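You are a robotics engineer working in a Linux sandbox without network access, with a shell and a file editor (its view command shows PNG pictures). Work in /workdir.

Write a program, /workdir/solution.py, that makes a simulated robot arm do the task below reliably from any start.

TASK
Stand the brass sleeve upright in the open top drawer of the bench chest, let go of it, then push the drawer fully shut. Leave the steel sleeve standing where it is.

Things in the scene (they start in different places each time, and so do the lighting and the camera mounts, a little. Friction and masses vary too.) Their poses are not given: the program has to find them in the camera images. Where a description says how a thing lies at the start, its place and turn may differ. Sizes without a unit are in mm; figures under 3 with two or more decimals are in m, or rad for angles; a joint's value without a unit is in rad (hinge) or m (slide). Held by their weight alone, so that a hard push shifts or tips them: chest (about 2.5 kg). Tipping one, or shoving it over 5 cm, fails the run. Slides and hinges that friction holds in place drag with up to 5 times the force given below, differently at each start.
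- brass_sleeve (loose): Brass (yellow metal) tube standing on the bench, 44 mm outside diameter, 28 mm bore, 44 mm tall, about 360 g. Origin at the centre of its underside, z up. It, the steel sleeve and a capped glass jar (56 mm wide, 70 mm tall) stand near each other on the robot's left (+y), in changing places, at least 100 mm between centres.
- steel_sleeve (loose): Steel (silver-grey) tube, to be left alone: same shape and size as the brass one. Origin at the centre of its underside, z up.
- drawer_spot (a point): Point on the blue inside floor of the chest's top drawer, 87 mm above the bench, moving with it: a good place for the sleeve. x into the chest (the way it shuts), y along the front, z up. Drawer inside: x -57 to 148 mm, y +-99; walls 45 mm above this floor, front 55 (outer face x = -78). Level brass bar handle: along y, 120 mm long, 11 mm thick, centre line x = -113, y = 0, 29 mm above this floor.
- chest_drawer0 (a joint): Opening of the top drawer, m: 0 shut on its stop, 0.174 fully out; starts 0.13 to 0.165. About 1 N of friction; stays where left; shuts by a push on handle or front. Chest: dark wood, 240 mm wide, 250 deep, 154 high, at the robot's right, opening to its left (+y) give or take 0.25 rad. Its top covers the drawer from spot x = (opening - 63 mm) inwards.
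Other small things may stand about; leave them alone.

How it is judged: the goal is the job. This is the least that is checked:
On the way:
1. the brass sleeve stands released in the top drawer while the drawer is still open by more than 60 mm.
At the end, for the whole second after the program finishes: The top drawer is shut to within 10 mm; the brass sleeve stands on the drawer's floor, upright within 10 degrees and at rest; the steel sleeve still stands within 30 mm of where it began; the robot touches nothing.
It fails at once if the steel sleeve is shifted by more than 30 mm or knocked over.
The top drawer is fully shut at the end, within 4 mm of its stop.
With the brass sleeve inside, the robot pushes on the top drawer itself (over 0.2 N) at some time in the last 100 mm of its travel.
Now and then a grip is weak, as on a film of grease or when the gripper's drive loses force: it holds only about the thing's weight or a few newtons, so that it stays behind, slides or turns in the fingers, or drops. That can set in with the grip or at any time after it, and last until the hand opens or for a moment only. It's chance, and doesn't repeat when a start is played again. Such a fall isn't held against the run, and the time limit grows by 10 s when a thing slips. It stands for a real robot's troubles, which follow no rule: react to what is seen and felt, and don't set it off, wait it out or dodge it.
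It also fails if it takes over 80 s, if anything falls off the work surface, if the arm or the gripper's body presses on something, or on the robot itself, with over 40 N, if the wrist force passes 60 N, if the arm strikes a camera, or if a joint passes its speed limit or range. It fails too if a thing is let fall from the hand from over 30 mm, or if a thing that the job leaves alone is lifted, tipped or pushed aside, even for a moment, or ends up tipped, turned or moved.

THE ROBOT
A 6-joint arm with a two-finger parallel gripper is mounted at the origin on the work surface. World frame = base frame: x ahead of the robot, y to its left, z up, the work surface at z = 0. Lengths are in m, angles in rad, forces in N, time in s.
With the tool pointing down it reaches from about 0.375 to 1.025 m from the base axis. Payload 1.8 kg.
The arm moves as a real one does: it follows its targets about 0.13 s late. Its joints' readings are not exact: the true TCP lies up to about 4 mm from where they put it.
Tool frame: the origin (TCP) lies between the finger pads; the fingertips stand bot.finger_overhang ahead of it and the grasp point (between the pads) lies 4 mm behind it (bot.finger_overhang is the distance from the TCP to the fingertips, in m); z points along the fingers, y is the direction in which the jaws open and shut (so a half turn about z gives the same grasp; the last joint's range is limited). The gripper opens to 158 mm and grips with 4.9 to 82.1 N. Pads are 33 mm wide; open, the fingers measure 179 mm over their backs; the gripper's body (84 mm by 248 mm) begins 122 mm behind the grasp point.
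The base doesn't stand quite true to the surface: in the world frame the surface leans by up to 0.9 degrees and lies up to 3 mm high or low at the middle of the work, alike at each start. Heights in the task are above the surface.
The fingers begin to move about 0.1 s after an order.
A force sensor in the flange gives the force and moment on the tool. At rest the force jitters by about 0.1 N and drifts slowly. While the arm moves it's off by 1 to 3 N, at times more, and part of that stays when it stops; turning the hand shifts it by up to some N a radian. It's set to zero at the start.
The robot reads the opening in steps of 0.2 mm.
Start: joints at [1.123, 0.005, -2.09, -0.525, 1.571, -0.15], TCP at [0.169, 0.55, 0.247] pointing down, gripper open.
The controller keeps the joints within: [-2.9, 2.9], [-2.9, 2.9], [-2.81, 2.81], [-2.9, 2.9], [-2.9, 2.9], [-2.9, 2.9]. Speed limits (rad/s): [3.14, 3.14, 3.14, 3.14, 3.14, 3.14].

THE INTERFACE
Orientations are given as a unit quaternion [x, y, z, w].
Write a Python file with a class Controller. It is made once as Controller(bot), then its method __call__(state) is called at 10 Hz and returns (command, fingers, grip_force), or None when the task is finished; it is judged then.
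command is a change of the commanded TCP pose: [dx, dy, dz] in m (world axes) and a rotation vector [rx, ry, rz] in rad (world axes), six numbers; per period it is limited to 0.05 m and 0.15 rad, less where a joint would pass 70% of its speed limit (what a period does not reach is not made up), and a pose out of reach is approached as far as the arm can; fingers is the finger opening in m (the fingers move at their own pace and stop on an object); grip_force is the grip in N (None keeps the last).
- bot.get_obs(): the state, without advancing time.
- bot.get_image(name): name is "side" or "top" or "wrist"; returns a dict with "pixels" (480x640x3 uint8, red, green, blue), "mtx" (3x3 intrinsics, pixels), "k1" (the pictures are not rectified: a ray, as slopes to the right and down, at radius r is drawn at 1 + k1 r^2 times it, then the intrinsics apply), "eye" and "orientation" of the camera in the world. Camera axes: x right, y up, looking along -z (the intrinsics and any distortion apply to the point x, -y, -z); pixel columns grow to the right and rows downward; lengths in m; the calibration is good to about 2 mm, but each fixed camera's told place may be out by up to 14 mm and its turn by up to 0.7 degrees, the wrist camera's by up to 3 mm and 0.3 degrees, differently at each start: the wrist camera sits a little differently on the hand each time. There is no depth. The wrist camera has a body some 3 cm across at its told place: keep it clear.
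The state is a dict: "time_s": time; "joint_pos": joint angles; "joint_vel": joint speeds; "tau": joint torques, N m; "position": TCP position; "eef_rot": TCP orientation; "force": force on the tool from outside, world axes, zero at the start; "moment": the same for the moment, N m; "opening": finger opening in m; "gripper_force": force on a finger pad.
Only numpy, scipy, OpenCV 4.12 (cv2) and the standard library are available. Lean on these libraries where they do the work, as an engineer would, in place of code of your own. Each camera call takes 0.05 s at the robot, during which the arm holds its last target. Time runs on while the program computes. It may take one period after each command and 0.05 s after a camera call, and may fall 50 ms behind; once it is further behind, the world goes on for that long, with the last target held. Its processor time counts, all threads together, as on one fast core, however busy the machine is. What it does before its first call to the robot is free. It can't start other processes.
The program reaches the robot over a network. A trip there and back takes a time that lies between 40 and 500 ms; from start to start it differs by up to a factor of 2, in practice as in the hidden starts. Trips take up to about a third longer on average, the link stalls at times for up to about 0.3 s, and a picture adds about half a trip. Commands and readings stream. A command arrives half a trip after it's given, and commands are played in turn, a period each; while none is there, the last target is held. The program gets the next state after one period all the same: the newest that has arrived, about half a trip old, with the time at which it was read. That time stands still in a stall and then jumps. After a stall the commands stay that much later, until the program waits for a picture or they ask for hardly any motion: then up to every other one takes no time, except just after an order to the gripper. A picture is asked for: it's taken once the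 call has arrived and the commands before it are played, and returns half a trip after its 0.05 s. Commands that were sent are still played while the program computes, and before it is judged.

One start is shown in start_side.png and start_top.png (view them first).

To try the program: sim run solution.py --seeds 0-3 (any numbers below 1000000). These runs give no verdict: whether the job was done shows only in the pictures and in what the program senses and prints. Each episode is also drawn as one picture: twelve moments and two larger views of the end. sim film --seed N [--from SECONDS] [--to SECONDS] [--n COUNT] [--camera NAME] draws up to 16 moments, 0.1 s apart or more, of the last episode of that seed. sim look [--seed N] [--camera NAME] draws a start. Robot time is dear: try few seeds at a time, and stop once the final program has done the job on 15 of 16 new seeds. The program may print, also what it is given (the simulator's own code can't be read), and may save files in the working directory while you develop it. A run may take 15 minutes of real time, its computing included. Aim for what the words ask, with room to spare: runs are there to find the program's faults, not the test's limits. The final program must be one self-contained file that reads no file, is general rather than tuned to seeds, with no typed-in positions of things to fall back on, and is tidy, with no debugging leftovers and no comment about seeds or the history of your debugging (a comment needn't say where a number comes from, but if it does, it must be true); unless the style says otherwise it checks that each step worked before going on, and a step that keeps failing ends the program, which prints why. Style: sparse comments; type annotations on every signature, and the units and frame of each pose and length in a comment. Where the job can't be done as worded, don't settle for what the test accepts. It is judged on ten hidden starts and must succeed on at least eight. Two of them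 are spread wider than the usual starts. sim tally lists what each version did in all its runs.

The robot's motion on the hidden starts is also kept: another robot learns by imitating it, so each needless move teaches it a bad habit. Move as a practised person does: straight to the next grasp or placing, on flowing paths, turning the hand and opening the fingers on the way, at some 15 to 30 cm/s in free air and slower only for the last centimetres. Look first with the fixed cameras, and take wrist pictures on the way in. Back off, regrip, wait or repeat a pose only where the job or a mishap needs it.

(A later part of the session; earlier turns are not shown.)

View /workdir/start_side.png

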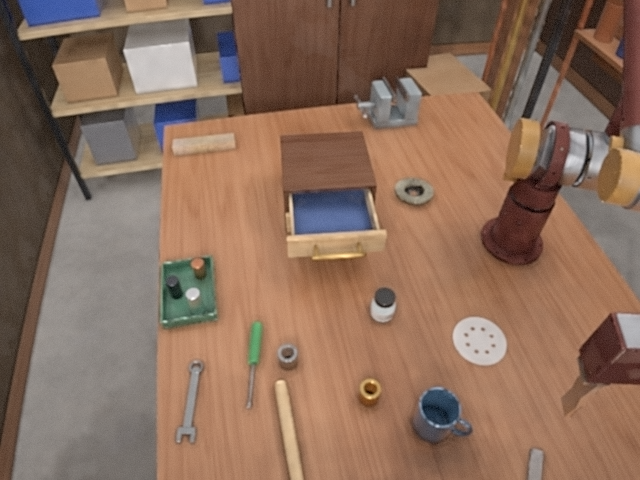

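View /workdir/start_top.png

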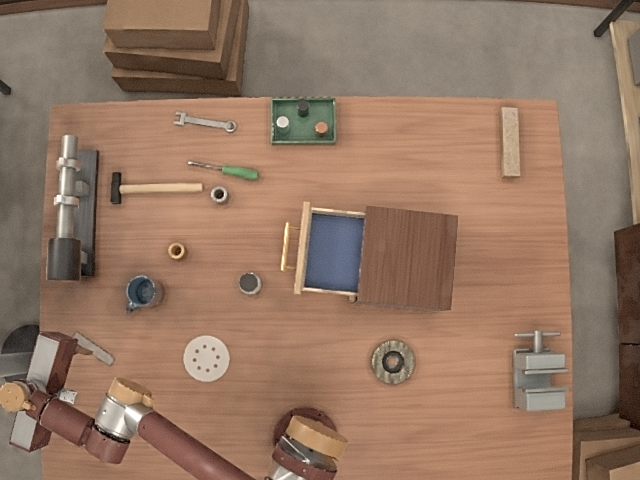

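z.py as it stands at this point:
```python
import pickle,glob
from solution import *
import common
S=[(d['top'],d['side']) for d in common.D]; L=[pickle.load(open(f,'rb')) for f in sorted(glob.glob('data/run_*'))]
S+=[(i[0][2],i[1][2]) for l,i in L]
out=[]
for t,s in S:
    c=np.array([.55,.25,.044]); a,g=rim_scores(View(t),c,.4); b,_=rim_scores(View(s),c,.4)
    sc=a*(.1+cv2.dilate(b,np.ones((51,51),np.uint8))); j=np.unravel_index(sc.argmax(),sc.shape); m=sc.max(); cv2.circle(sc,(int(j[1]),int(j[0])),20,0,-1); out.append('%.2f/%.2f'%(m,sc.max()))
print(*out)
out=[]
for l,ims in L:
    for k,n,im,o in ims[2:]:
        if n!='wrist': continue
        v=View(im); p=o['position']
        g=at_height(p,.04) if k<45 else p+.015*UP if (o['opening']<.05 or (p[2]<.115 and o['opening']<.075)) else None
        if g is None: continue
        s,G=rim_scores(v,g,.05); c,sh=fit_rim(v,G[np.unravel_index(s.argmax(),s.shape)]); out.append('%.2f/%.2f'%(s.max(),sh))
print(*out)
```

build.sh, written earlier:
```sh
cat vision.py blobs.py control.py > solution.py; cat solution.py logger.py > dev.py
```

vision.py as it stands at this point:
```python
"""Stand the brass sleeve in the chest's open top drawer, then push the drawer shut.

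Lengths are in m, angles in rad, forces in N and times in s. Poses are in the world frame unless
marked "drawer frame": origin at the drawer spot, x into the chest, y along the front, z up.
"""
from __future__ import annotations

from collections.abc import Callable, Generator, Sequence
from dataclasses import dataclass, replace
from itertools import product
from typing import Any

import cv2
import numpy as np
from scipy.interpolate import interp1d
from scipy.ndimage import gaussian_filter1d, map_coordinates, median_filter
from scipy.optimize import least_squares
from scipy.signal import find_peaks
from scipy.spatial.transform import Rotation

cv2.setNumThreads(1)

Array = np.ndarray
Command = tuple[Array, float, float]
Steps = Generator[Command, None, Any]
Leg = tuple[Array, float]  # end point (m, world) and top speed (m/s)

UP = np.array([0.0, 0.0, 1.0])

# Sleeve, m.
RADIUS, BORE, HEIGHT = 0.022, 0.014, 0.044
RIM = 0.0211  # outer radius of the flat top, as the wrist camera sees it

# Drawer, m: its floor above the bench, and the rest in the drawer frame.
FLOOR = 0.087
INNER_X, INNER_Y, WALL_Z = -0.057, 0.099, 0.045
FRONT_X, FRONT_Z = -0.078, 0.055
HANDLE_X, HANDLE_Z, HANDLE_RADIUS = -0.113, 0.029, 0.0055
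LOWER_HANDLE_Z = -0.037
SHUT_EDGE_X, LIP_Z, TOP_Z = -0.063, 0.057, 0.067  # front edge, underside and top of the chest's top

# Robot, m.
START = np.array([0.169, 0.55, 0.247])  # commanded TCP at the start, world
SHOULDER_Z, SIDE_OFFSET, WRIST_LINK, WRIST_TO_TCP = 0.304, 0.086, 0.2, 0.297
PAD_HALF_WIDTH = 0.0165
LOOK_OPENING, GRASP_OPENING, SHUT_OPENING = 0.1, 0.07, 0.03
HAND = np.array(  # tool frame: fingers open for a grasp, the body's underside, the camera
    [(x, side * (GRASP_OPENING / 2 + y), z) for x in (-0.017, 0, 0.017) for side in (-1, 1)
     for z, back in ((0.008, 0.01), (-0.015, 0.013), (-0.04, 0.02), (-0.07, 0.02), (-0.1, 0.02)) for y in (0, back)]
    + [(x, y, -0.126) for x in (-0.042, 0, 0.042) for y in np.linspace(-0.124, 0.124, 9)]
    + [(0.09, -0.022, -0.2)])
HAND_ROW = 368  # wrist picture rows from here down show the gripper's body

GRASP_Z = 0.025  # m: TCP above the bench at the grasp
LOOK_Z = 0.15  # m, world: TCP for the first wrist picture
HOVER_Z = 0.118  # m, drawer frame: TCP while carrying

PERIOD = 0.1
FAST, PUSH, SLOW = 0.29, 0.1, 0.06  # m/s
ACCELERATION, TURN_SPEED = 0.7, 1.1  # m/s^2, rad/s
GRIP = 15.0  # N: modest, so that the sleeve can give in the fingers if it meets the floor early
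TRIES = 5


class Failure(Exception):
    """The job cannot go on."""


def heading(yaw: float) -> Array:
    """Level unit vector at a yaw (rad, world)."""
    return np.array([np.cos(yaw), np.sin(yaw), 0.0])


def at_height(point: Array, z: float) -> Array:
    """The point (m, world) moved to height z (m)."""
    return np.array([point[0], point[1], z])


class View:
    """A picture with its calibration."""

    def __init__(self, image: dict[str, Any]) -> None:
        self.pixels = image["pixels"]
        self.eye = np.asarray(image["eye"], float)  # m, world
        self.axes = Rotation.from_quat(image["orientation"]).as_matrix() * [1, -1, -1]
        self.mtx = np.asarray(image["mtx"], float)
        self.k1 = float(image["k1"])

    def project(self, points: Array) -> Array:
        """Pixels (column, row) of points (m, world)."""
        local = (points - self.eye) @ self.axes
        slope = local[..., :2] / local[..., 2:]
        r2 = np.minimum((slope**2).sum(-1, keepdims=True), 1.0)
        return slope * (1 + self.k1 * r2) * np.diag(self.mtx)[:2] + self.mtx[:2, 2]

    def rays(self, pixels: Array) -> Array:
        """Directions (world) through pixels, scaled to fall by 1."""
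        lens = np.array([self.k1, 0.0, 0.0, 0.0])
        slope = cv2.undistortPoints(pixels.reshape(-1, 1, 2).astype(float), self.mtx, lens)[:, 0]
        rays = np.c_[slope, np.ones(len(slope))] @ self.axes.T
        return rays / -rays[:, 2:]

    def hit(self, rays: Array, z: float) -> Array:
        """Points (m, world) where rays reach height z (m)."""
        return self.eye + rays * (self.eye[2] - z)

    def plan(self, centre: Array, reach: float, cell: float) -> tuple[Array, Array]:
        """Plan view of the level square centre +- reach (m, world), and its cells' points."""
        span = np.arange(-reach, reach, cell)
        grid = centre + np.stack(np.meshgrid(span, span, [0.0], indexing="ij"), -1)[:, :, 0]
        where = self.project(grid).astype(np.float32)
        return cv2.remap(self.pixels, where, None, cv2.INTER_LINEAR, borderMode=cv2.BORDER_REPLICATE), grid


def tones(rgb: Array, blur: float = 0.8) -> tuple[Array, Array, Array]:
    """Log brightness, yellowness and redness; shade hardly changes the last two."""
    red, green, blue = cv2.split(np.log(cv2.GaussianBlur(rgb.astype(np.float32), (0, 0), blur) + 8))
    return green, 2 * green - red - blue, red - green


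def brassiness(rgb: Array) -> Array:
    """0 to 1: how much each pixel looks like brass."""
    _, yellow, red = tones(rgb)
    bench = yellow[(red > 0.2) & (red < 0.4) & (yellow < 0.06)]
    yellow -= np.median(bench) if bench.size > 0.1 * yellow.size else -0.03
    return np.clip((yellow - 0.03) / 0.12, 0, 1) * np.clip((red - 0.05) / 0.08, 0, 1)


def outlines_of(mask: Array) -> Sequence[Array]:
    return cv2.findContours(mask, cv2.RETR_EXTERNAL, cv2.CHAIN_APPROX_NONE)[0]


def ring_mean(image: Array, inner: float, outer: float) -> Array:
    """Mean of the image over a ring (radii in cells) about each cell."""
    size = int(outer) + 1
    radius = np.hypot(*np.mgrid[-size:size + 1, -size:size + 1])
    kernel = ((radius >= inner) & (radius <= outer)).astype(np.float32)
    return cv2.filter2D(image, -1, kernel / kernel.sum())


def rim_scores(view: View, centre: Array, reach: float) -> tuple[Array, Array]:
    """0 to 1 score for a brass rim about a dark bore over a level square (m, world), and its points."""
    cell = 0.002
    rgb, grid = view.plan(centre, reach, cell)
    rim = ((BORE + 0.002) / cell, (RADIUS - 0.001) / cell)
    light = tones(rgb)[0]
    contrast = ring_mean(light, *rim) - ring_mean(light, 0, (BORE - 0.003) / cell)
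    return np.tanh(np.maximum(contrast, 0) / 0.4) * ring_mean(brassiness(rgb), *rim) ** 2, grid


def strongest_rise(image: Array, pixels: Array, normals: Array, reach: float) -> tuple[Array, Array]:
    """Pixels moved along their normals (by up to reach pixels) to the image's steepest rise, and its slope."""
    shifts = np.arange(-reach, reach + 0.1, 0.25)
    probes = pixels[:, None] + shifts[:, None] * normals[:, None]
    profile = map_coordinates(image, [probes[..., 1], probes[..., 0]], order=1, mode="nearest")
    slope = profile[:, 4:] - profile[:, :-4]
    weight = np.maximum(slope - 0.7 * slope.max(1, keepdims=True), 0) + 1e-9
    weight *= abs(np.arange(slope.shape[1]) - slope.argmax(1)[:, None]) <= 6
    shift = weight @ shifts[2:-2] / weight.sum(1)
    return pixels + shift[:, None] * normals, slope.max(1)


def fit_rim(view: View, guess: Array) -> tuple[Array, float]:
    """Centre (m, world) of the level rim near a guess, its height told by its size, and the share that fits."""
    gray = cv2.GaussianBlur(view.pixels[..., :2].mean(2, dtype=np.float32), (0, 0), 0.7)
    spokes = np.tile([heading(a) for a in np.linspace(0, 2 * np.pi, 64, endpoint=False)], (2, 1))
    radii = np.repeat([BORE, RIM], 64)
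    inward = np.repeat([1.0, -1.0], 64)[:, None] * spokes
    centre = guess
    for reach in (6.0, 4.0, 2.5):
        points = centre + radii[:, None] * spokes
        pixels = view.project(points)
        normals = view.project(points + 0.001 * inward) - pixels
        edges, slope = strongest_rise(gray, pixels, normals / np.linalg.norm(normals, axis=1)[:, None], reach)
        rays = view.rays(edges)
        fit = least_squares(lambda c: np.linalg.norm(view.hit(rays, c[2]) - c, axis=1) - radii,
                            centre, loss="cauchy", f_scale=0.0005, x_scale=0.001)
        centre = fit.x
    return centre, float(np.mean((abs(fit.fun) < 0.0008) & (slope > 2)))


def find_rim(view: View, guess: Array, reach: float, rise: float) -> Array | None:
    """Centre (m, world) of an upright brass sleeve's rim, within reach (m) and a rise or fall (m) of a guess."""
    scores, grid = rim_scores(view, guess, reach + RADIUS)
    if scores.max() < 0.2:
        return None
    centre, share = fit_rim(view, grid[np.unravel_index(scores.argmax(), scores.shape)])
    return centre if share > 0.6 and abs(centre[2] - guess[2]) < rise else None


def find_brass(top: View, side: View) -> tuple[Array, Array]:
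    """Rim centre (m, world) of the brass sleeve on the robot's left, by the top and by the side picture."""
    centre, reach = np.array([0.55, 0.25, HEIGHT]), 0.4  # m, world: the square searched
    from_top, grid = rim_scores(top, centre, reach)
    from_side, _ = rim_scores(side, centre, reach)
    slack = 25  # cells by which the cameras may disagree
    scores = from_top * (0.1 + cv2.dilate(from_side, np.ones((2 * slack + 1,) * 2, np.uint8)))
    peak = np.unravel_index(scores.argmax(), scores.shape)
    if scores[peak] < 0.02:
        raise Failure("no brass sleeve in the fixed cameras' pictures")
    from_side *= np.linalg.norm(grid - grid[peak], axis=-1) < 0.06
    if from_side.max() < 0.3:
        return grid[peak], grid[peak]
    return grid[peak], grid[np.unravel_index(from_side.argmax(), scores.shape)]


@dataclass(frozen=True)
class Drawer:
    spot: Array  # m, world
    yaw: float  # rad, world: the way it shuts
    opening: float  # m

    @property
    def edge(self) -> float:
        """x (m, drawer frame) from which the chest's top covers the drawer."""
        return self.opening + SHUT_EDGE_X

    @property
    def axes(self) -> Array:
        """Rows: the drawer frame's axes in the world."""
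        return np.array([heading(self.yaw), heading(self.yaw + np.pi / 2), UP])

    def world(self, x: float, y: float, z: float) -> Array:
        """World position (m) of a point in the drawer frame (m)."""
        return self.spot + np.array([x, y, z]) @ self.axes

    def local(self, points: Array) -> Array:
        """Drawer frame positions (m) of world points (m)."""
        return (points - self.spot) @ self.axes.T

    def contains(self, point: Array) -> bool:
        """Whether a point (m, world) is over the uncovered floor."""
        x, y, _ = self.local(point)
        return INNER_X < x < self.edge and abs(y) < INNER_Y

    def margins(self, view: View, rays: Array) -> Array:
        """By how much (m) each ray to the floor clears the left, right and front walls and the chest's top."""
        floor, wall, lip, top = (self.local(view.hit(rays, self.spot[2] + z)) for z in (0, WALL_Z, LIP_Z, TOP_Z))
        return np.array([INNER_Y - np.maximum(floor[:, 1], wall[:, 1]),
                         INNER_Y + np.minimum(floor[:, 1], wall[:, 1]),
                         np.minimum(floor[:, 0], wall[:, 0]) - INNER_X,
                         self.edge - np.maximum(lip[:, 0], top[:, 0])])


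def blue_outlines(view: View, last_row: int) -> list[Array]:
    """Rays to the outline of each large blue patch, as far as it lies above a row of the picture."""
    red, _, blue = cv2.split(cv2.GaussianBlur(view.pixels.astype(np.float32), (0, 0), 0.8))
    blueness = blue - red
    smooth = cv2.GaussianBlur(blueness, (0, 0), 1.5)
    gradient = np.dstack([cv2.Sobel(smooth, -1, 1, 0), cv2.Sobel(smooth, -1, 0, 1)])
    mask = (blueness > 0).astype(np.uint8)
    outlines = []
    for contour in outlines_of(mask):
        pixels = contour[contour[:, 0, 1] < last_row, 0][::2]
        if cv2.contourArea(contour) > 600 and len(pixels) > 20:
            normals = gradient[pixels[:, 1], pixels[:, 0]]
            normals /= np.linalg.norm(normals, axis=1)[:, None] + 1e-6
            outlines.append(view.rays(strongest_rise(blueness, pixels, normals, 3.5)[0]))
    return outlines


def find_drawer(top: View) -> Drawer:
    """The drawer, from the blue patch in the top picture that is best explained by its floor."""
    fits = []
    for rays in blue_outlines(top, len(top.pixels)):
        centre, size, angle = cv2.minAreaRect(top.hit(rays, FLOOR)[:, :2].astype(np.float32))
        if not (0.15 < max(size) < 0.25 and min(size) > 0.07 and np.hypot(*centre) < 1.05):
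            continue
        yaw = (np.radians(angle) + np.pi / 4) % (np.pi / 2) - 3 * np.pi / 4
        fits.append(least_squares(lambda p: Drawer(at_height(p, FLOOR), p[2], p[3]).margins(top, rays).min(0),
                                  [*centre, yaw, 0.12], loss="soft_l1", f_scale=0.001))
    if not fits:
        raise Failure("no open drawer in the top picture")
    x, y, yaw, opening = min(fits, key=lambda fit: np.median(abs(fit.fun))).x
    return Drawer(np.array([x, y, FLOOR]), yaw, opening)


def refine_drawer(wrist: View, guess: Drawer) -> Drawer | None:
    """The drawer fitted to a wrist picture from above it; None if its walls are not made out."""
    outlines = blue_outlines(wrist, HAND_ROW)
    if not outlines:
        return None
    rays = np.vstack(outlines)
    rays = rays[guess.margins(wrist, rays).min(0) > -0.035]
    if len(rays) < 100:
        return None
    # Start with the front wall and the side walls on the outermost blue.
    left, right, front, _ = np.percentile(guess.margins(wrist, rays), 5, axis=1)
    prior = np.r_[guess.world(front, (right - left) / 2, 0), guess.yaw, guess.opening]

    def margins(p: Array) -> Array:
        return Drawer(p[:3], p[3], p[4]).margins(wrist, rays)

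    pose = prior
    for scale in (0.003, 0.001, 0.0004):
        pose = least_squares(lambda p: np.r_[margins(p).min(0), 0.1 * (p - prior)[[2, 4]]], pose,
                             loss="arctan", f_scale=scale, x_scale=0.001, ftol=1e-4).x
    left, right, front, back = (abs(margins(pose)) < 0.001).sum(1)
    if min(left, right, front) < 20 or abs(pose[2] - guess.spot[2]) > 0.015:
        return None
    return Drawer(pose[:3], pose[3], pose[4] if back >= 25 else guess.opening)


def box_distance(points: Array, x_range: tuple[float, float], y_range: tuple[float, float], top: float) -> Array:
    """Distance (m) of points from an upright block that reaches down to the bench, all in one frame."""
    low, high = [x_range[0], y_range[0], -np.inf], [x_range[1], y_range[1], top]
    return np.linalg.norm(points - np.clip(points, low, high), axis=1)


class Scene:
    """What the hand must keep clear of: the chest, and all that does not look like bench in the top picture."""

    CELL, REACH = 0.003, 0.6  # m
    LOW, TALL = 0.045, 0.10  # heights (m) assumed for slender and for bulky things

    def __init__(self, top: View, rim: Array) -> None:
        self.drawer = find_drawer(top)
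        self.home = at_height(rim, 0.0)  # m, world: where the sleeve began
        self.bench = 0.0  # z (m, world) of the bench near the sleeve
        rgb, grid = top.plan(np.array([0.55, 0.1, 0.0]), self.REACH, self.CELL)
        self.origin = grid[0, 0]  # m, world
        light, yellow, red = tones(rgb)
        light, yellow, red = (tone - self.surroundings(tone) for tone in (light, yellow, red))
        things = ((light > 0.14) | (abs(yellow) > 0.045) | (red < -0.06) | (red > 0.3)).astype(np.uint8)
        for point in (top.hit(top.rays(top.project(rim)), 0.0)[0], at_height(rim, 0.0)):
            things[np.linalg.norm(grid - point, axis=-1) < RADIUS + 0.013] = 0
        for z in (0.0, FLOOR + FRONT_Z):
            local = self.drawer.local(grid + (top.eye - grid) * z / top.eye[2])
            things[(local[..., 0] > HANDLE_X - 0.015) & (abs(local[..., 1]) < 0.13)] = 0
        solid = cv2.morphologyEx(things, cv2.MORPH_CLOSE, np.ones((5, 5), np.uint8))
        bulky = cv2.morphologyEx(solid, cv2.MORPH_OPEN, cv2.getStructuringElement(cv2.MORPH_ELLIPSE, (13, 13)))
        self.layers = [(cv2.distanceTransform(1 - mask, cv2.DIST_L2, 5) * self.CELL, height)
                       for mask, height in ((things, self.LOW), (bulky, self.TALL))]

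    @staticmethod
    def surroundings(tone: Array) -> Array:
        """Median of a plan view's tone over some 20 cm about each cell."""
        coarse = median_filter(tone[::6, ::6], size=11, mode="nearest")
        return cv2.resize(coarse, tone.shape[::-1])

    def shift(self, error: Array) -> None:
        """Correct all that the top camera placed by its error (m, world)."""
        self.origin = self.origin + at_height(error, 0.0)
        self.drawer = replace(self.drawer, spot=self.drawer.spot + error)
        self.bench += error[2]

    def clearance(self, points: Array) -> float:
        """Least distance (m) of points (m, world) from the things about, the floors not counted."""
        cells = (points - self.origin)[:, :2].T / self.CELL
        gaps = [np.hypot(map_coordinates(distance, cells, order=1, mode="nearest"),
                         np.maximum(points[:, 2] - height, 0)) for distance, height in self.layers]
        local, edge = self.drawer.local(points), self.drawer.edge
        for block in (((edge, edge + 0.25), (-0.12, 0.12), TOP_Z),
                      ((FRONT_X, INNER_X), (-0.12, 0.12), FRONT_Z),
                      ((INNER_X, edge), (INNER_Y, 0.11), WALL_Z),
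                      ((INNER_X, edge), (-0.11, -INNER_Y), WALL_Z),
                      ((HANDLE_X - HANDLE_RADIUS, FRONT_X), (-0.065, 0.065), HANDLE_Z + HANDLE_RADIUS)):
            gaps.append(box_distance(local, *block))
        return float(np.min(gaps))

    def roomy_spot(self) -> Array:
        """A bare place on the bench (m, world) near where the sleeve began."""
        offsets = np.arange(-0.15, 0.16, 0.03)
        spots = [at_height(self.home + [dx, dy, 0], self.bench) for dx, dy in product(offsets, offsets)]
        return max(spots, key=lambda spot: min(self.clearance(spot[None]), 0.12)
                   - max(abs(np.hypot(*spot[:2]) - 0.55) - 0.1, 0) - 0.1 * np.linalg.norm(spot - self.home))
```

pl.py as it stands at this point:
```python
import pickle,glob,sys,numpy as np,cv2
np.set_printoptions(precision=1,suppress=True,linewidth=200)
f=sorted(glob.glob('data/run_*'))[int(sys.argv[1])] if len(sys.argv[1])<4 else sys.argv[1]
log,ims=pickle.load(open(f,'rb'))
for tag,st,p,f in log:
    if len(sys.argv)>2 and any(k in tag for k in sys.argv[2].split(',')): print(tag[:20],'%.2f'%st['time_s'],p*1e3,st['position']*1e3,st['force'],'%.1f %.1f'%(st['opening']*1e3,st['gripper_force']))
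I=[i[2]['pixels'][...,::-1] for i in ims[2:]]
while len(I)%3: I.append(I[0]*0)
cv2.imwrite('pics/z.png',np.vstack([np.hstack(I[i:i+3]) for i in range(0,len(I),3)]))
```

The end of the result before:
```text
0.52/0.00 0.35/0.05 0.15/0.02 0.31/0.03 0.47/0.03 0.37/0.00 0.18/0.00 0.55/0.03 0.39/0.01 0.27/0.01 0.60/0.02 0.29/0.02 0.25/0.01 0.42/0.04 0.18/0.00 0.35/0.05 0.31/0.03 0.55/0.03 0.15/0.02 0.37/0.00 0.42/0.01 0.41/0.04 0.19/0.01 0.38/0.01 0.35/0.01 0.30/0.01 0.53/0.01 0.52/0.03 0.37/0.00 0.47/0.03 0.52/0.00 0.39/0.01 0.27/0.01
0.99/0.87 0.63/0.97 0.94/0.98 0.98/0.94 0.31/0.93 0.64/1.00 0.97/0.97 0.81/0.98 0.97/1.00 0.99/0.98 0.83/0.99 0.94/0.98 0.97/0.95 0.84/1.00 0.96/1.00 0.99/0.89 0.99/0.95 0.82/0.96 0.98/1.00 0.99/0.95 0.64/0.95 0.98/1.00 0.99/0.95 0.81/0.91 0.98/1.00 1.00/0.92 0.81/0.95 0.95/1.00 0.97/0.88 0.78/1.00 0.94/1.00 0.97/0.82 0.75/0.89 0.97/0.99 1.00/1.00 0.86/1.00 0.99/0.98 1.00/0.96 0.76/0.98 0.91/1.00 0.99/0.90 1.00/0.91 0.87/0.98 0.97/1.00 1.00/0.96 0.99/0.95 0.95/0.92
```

```bash
cd /workdir; python3 - <<'E'
s=open('vision.py').read()
a="    light = tones(rgb)[0]\n    contrast"
assert a in s
s=s.replace(a,"    light, _, red = tones(rgb)\n    light += 0.4 * red  # so that the blue floor, seen through the bore, counts as dark\n    contrast")
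open('vision.py','w').write(s)
E
sh build.sh; python3 z.py
(cat dev.py drop.py; cat <<'E'
    forced=False
    def best_grasp(s,c,t,now):
        if not s.forced: s.forced=True; return None
        return super().best_grasp(c,t,now)
DROPX=-.25
E
) > dropdev.py; sim run dropdev.py --seeds 10-12 | grep -v drawn
```

```text
0.50/0.01 0.34/0.05 0.14/0.02 0.28/0.03 0.45/0.03 0.35/0.00 0.17/0.00 0.53/0.02 0.37/0.01 0.26/0.01 0.58/0.02 0.28/0.02 0.24/0.01 0.40/0.03 0.17/0.00 0.34/0.05 0.28/0.03 0.53/0.02 0.14/0.02 0.35/0.00 0.41/0.01 0.40/0.04 0.18/0.01 0.36/0.01 0.34/0.01 0.29/0.00 0.51/0.01 0.51/0.02 0.35/0.00 0.45/0.03 0.50/0.01 0.37/0.01 0.26/0.01
0.99/0.87 0.74/0.97 0.94/0.98 0.98/0.94 0.41/0.93 0.64/1.00 0.97/0.97 0.85/0.98 0.97/1.00 0.99/0.98 0.87/0.99 0.94/0.98 0.96/0.95 0.87/1.00 0.96/1.00 0.99/0.89 0.98/0.95 0.86/0.96 0.98/1.00 0.99/0.95 0.74/0.95 0.98/1.00 0.99/0.95 0.86/0.91 0.98/1.00 1.00/0.92 0.84/0.95 0.95/1.00 0.97/0.88 0.84/1.00 0.94/1.00 0.97/0.82 0.81/0.89 0.97/0.99 1.00/1.00 0.88/1.00 0.99/0.98 0.99/0.96 0.81/0.98 0.91/1.00 0.99/0.90 0.99/0.91 0.90/0.98 0.97/1.00 0.99/0.96 0.99/0.95 0.94/0.92
seed 10: ran (56.34 s, 0.14 s of it while the program computed)
  peaks (forces smoothed over 0.04 s; joint_speed as a share of its limit): {'wrist_N': 12.12, 'joint_speed': 0.4}
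  printed:
    At 5.9 s the sleeve slipped from the fingers; looking for it again.
      recognise [0.45229875 0.31968178 0.20014081] Sleeve(centre=array([0.44972916, 0.31991362, 0.01714081]), axis=None)
    At 11.1 s the sleeve slipped from the fingers; looking for it again.
      recognise [0.49116364 0.13436228 0.20014081] Sleeve(centre=array([0.56606089, 0.10554751, 0.01714081]), axis=0.2617993877991494)
      recognise [0.56606089 0.10554751 0.20014081] Sleeve(centre=array([0.5654562 , 0.10379195, 0.01714081]), axis=0.20943951023931956)
      recognise [0.5654562  0.10379195 0.01714081] Sleeve(centre=array([0.56559973, 0.10360178, 0.01714081]), axis=0.3141592653589793)
    contact err mm -3.5, slack 0.028, peak 1.7, hang -61.0 bench -4.9 floor 82.1 open 145.9
      recognise [0.458      0.304      0.20014081] Sleeve(centre=array([0.45784504, 0.30118301, 0.01714081]), axis=1.5707963267948966)
      recognise [0.45784504 0.30118301 0.01714081] Sleeve(centre=array([0.45787502, 0.3013237 , 0.01714081]), axis=1.4660765716752369)
    contact err mm -2.0, slack 0.028, peak 1.8, hang -48.9 bench -4.9 floor 82.1 open 145.9
      recognise [0.45940097 0.30279729 0.20014081] Sleeve(centre=array([0.45918457, 0.30280357, 0.01714081]), axis=None)
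    contact err mm 3.1, slack 0.015, peak 2.0, hang 24.8 bench -4.9 floor 76.2 open 145.9
    stop err mm 0.1 drag 3.1 now 5.4
    gap mm -0.3
    Done: the brass sleeve stands in the shut drawer.
    data/run_1799214728916.pkl
seed 11: ran (22.34 s, 0.16 s of it while the program computed)
  peaks (forces smoothed over 0.04 s; joint_speed as a share of its limit): {'wrist_N': 11.05, 'joint_speed': 0.24}
  printed:
    At 7.8 s the sleeve slipped from the fingers; looking for it again.
      recognise [ 0.56903852 -0.08689537  0.1945759 ] Sleeve(centre=array([ 0.56491837, -0.1243986 ,  0.0115759 ]), axis=None)
    contact err mm 3.1, slack 0.015, peak 2.4, hang 21.2 bench -10.4 floor 76.9 open 135.3
    stop err mm -3.9 drag 2.0 now 4.8
    gap mm -0.2
    Done: the brass sleeve stands in the shut drawer.
    data/run_1799214672706.pkl
seed 12: ran (56.85 s, 0.18 s of it while the program computed)
  peaks (forces smoothed over 0.04 s; joint_speed as a share of its limit): {'wrist_N': 10.53, 'joint_speed': 0.42}
  printed:
    At 7.1 s the sleeve slipped from the fingers; looking for it again.
      recognise [0.45469483 0.10655895 0.20373132] Sleeve(centre=array([ 0.43668319, -0.00402141,  0.02073132]), axis=1.0995574287564276)
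      recognise [ 0.43668319 -0.00402141  0.20373132] Sleeve(centre=array([ 0.43611249, -0.0038575 ,  0.02073132]), axis=1.1519173063162575)
      recognise [ 0.43611249 -0.0038575   0.02073132] Sleeve(centre=array([ 0.43639234, -0.00383591,  0.02073132]), axis=1.2042771838760873)
    contact err mm -4.3, slack 0.028, peak 3.4, hang -61.0 bench -1.3 floor 85.7 open 141.4
      recognise [0.424      0.308      0.20373132] Sleeve(centre=array([0.42607288, 0.30801517, 0.02073132]), axis=1.4660765716752369)
      recognise [0.42607288 0.30801517 0.02073132] Sleeve(centre=array([0.42614535, 0.30785609, 0.02073132]), axis=1.4660765716752369)
    contact err mm -7.6, slack 0.028, peak 2.4, hang -48.9 bench -1.3 floor 85.7 open 141.4
      recognise [0.42818449 0.30727138 0.20373132] Sleeve(centre=array([0.42971237, 0.30784202, 0.02073132]), axis=None)
    contact err mm 2.4, slack 0.015, peak 2.3, hang 26.2 bench -1.3 floor 81.1 open 141.4
    stop err mm 1.4 drag 1.4 now 5.4
    gap mm -0.5
    Done: the brass sleeve stands in the shut drawer.
    data/run_1799214710736.pkl
3 run
```

```bash
cd /workdir; python3 pl.py -1 set_down,hold | grep -B6 -A4 -m1 place/hold; python3 pl.py -2 set_down,hold | grep -B6 -A4 -m1 place/hold; sim run solution.py --seeds 100-107 | grep -v -e drawn -e printed
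```

```text
set_down/glide 47.68 [ 570.8 -202.8  104.2] [ 571.5 -203.7  139.2] [-0.5 -0.7 -3.1] 44.3 15.0
set_down/glide 47.79 [ 570.8 -202.8  102.3] [ 570.6 -203.2  125.4] [-0.7 -0.7 -4.5] 44.3 15.0
set_down/glide 47.88 [ 570.8 -202.8  100.9] [ 571.1 -203.4  119.2] [-0.7 -0.7 -3. ] 44.3 15.0
set_down/creep 47.98 [ 570.8 -202.8  100.9] [ 571.8 -203.8  114.2] [-0.6 -1.2 -2.7] 44.3 15.0
set_down/creep 48.09 [ 570.8 -202.8  100.9] [ 570.9 -203.4  107.8] [-0.5 -0.7 -4.5] 44.3 15.0
set_down/creep 48.19 [ 570.8 -202.8  100.9] [ 570.5 -203.1  104. ] [-0.1 -0.7 -3.9] 44.3 15.0
place/hold 48.27 [ 570.8 -202.8  100.9] [ 570.8 -203.4  102.8] [-1.5  0.1  0.2] 44.3 15.0
place/hold 48.39 [ 570.8 -202.8  100.9] [ 571.9 -204.   102.4] [-1.4  0.   2.2] 44.3 15.0
set_down/glide 48.16 [ 494.  -195.6  108.7] [ 494.7 -196.6  138.3] [-0.2 -0.4 -4.8] 43.8 15.0
set_down/glide 48.31 [ 494.  -195.6  107.3] [ 495.  -196.7  125.8] [-0.3  0.2 -4.1] 43.8 15.0
set_down/creep 48.40 [ 494.  -195.6  107.3] [ 495.2 -196.9  120.9] [-0.3 -0.1 -3.7] 43.8 15.0
set_down/creep 48.52 [ 494.  -195.6  107.3] [ 494.3 -196.4  114.1] [-0.5 -0.1 -4.2] 43.8 15.0
set_down/creep 48.61 [ 494.  -195.6  107.3] [ 494.1 -196.2  110.8] [-0.9  0.3 -4.3] 42.9 15.2
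set_down/creep 48.71 [ 494.  -195.6  106.8] [ 494.9 -196.7  109.7] [-0.1 -0.1 -1.7] 42.9 15.0
place/hold 48.79 [ 494.  -195.6  106.8] [ 495.7 -197.2  109.5] [-3.1  1.7  7. ] 42.9 15.0
place/hold 48.92 [ 494.  -195.6  106.8] [ 496.  -197.4  109.5] [-3.8  1.6  8.4] 42.9 15.0
seed 100: ran (16.87 s, 0.17 s of it while the program computed)
  peaks (forces smoothed over 0.04 s; joint_speed as a share of its limit): {'wrist_N': 7.17, 'joint_speed': 0.26}
    Done: the brass sleeve stands in the shut drawer.
seed 101: ran (18.13 s, 0.17 s of it while the program computed)
  peaks (forces smoothed over 0.04 s; joint_speed as a share of its limit): {'wrist_N': 8.85, 'joint_speed': 0.25}
    Done: the brass sleeve stands in the shut drawer.
seed 102: ran (20.63 s, 0.17 s of it while the program computed)
  peaks (forces smoothed over 0.04 s; joint_speed as a share of its limit): {'wrist_N': 8.83, 'joint_speed': 0.28}
    Done: the brass sleeve stands in the shut drawer.
seed 103: ran (17.74 s, 0.18 s of it while the program computed)
  peaks (forces smoothed over 0.04 s; joint_speed as a share of its limit): {'wrist_N': 11.95, 'joint_speed': 0.32}
    Done: the brass sleeve stands in the shut drawer.
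seed 104: ran (17.89 s, 0.14 s of it while the program computed)
  peaks (forces smoothed over 0.04 s; joint_speed as a share of its limit): {'wrist_N': 8.17, 'joint_speed': 0.2}
    Done: the brass sleeve stands in the shut drawer.
seed 105: ran (17.82 s, 0.15 s of it while the program computed)
  peaks (forces smoothed over 0.04 s; joint_speed as a share of its limit): {'wrist_N': 11.56, 'joint_speed': 0.29}
    Done: the brass sleeve stands in the shut drawer.
seed 106: ran (19.02 s, 0.17 s of it while the program computed)
  peaks (forces smoothed over 0.04 s; joint_speed as a share of its limit): {'wrist_N': 10.15, 'joint_speed': 0.38}
    Done: the brass sleeve stands in the shut drawer.
seed 107: ran (18.44 s, 0.17 s of it while the program computed)
  peaks (forces smoothed over 0.04 s; joint_speed as a share of its limit): {'wrist_N': 12.38, 'joint_speed': 0.37}
    Done: the brass sleeve stands in the shut drawer.
8 run
```

```bash
cd /workdir; sim run solution.py --seeds 108-115 | grep -v -e drawn -e printed; sim tally; cp $(ls -t pics/film_*_102.png | head -1) pics/z1.png; python3 - <<'E'
import cv2,glob,numpy as np
ims=[cv2.imread(sorted(glob.glob(f'/workdir/pics/film_*_{s}.png'))[-1]) for s in range(100,116)]
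print(ims[0].shape)
E
```

View /workdir/pics/z1.png

```text
seed 108: ran (17.48 s, 0.17 s of it while the program computed)
  peaks (forces smoothed over 0.04 s; joint_speed as a share of its limit): {'wrist_N': 10.91, 'joint_speed': 0.21}
    Done: the brass sleeve stands in the shut drawer.
seed 109: ran (16.67 s, 0.16 s of it while the program computed)
  peaks (forces smoothed over 0.04 s; joint_speed as a share of its limit): {'wrist_N': 8.48, 'joint_speed': 0.2}
    Done: the brass sleeve stands in the shut drawer.
seed 110: ran (17.9 s, 0.17 s of it while the program computed)
  peaks (forces smoothed over 0.04 s; joint_speed as a share of its limit): {'wrist_N': 9.14, 'joint_speed': 0.3}
    Done: the brass sleeve stands in the shut drawer.
seed 111: ran (16.77 s, 0.16 s of it while the program computed)
  peaks (forces smoothed over 0.04 s; joint_speed as a share of its limit): {'wrist_N': 9.95, 'joint_speed': 0.35}
    Done: the brass sleeve stands in the shut drawer.
seed 112: ran (16.8 s, 0.15 s of it while the program computed)
  peaks (forces smoothed over 0.04 s; joint_speed as a share of its limit): {'wrist_N': 8.01, 'joint_speed': 0.19}
    Done: the brass sleeve stands in the shut drawer.
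seed 113: ran (17.93 s, 0.16 s of it while the program computed)
  peaks (forces smoothed over 0.04 s; joint_speed as a share of its limit): {'wrist_N': 16.53, 'joint_speed': 0.2}
    Done: the brass sleeve stands in the shut drawer.
seed 114: ran (17.96 s, 0.14 s of it while the program computed)
  peaks (forces smoothed over 0.04 s; joint_speed as a share of its limit): {'wrist_N': 8.28, 'joint_speed': 0.24}
    Done: the brass sleeve stands in the shut drawer.
seed 115: ran (17.21 s, 0.18 s of it while the program computed)
  peaks (forces smoothed over 0.04 s; joint_speed as a share of its limit): {'wrist_N': 17.14, 'joint_speed': 0.23}
    Done: the brass sleeve stands in the shut drawer.
8 run
versions 1-1: 2 runs
version 2, probe.py: 12 runs, on seeds 2-13; peak wrist force 1 N, highest fall 0 mm, largest shift of a thing to be left alone 0 mm
version 3, exp.py: 1 runs, on seeds 0; peak wrist force 9 N, highest fall 0 mm, largest shift of a thing to be left alone 0 mm
version 4, dev.py: 3 runs, on seeds 1,4,6; peak wrist force 13 N, highest fall 0 mm, largest shift of a thing to be left alone 0 mm
version 5, laydev.py: 2 runs, on seeds 2,7; peak wrist force 52 N, highest fall 0 mm, largest shift of a thing to be left alone 0 mm
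version 6, laydev.py: 1 runs, on seeds 3; peak wrist force 2 N, highest fall 0 mm, largest shift of a thing to be left alone 0 mm
version 7, dev.py: 8 runs, on seeds 20-27; peak wrist force 14 N, highest fall 0 mm, largest shift of a thing to be left alone 0 mm
version 8, laydev.py: 1 runs, on seeds 3; peak wrist force 2 N, highest fall 0 mm, largest shift of a thing to be left alone 0 mm
version 9, dropdev.py: 1 runs, on seeds 5; peak wrist force 12 N, highest fall 118 mm, largest shift of a thing to be left alone 0 mm
version 10, laydev.py: 1 runs, on seeds 0; peak wrist force 5 N, highest fall 0 mm, largest shift of a thing to be left alone 0 mm
version 11, dropdev.py: 2 runs, on seeds 8-9; peak wrist force 16 N, highest fall 54 mm, largest shift of a thing to be left alone 0 mm
version 12, dropdev.py: 3 runs, on seeds 10-12; peak wrist force 12 N, highest fall 157 mm, largest shift of a thing to be left alone 0 mm
version 13, solution.py as it stands: 16 runs, on seeds 100-115; peak wrist force 17 N, highest fall 0 mm, largest shift of a thing to be left alone 0 mm
(1125, 1200, 3)
```

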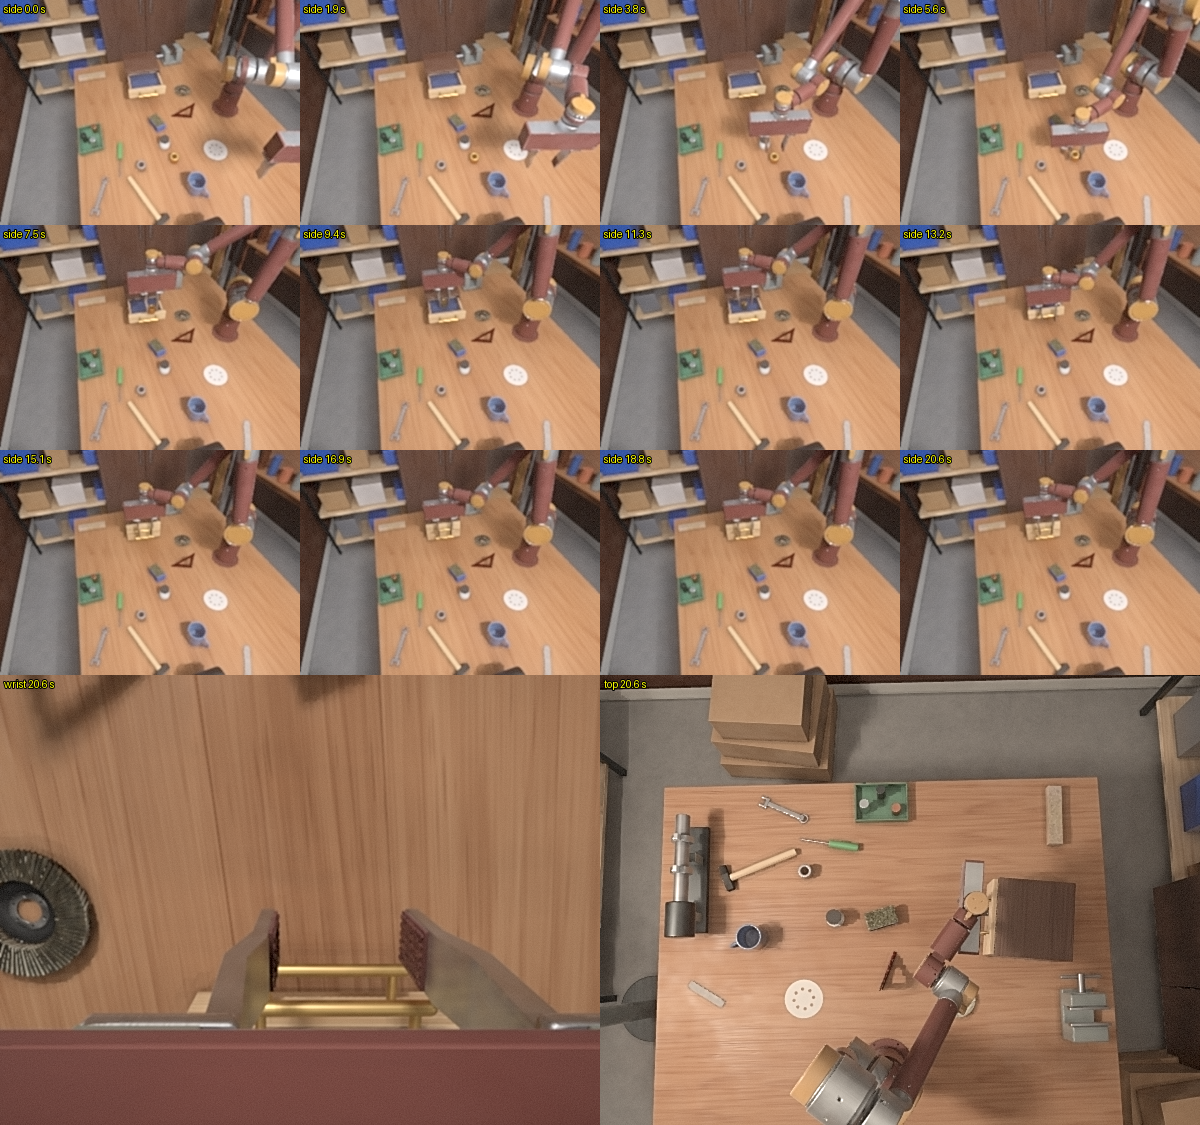

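```bash
cd /workdir; python3 - <<'E'
import cv2,glob,numpy as np,ast
ims=[cv2.imread(sorted(glob.glob(f'pics/film_*_{s}.png'))[-1])[780:1060,690:1150] for s in range(100,116)]
cv2.imwrite('pics/z.png',np.vstack([np.hstack(ims[i:i+4]) for i in range(0,16,4)]))
src=open('solution.py').read(); t=ast.parse(src)
for n in ast.walk(t):
    if isinstance(n,ast.FunctionDef) and (n.returns is None or any(a.annotation is None and a.arg!='self' for a in n.args.args)): print('unannotated',n.name)
import re
for w in set(re.findall(r'\b[A-Z_]{3,}\b|(?<=def )\w+',src)):
    if len(re.findall(r'\b'+w+r'\b',src))<2: print('unused',w)
E
grep -n -i -E "seed|pickle|open\(|debug" solution.py; grep -n "print(" solution.py
```

View /workdir/pics/z.png

```text
unused CHAIN_APPROX_NONE
unused FILLED
unused RETR_EXTERNAL
unused __call__
unused BORDER_REPLICATE
unused ZXY
604:            print("Done: the brass sleeve stands in the shut drawer.")
606:            print(f"Stopped: {failure}.")
623:                print(f"At {self.arm.state['time_s']:.1f} s {slip}; looking for it again.")
676:            print("The grip is weak; gripping again.")
918:            print("The drawer is not seen to be shut; pushing again.")
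```

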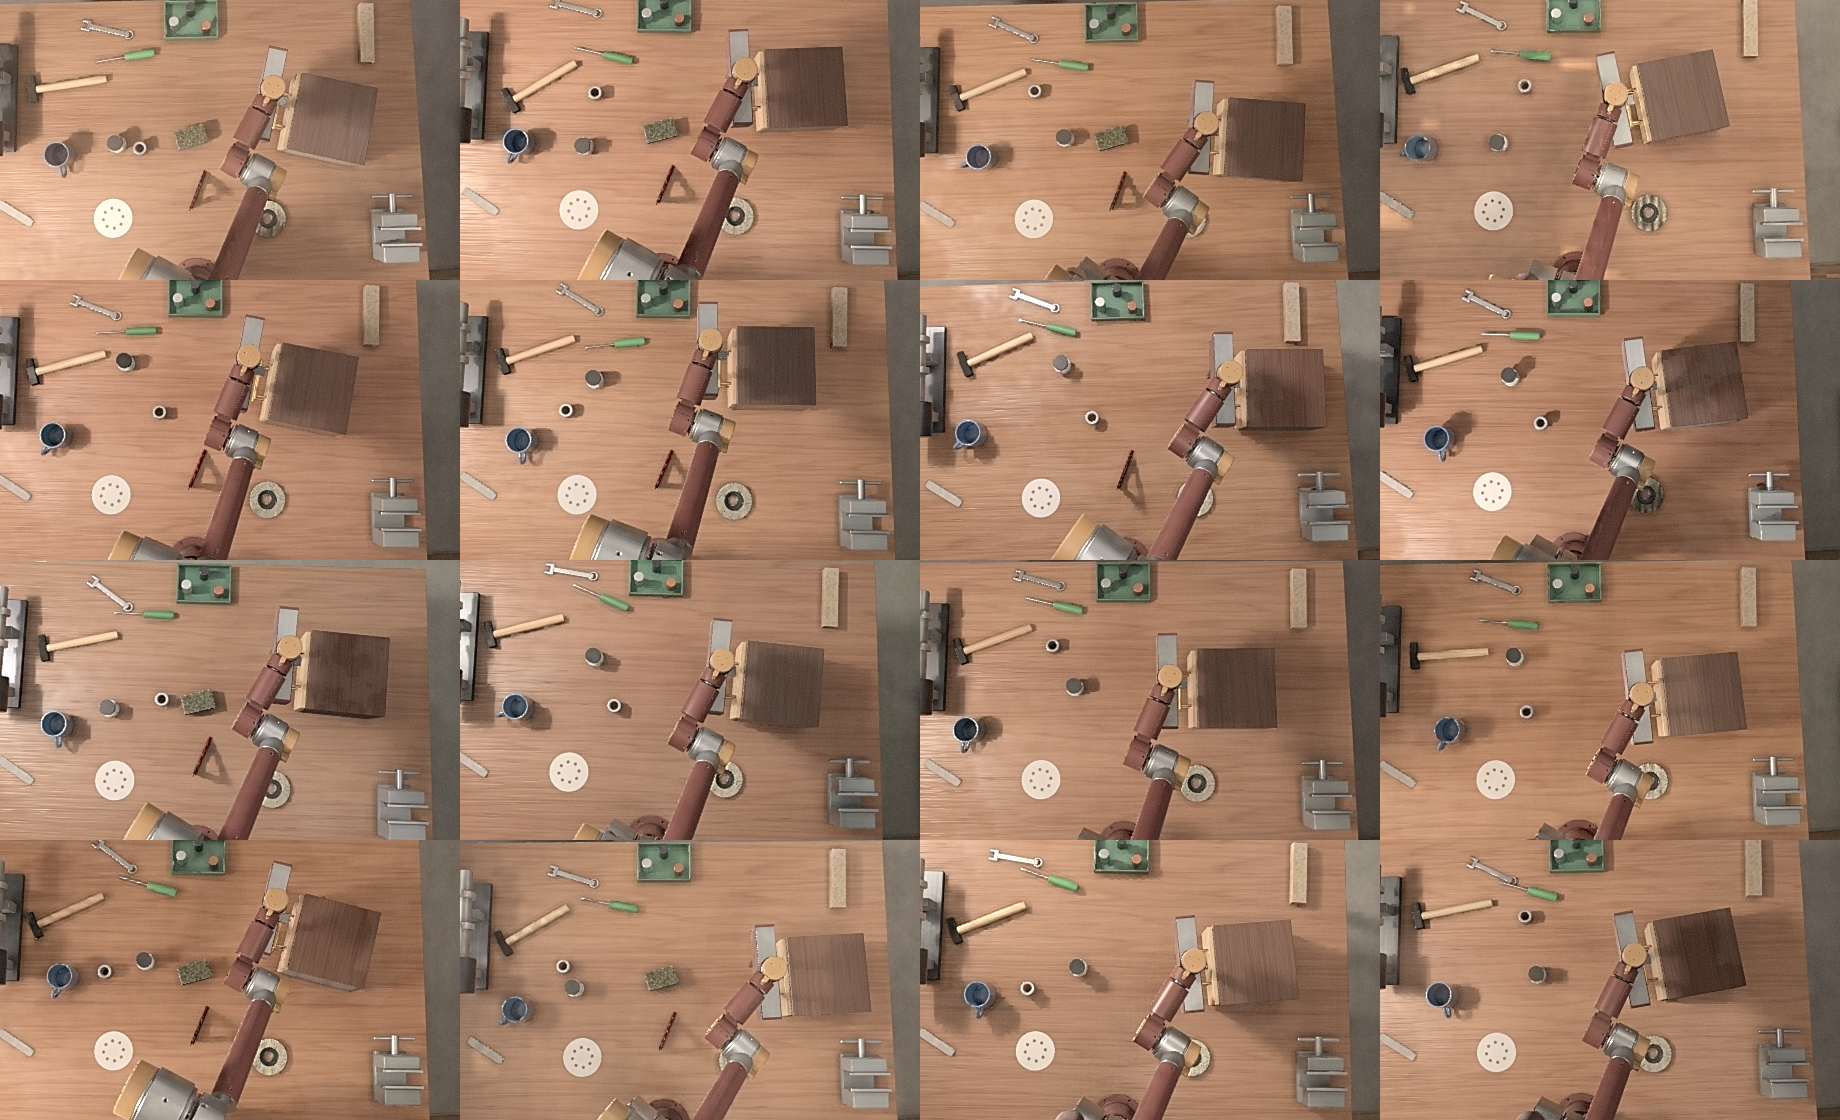

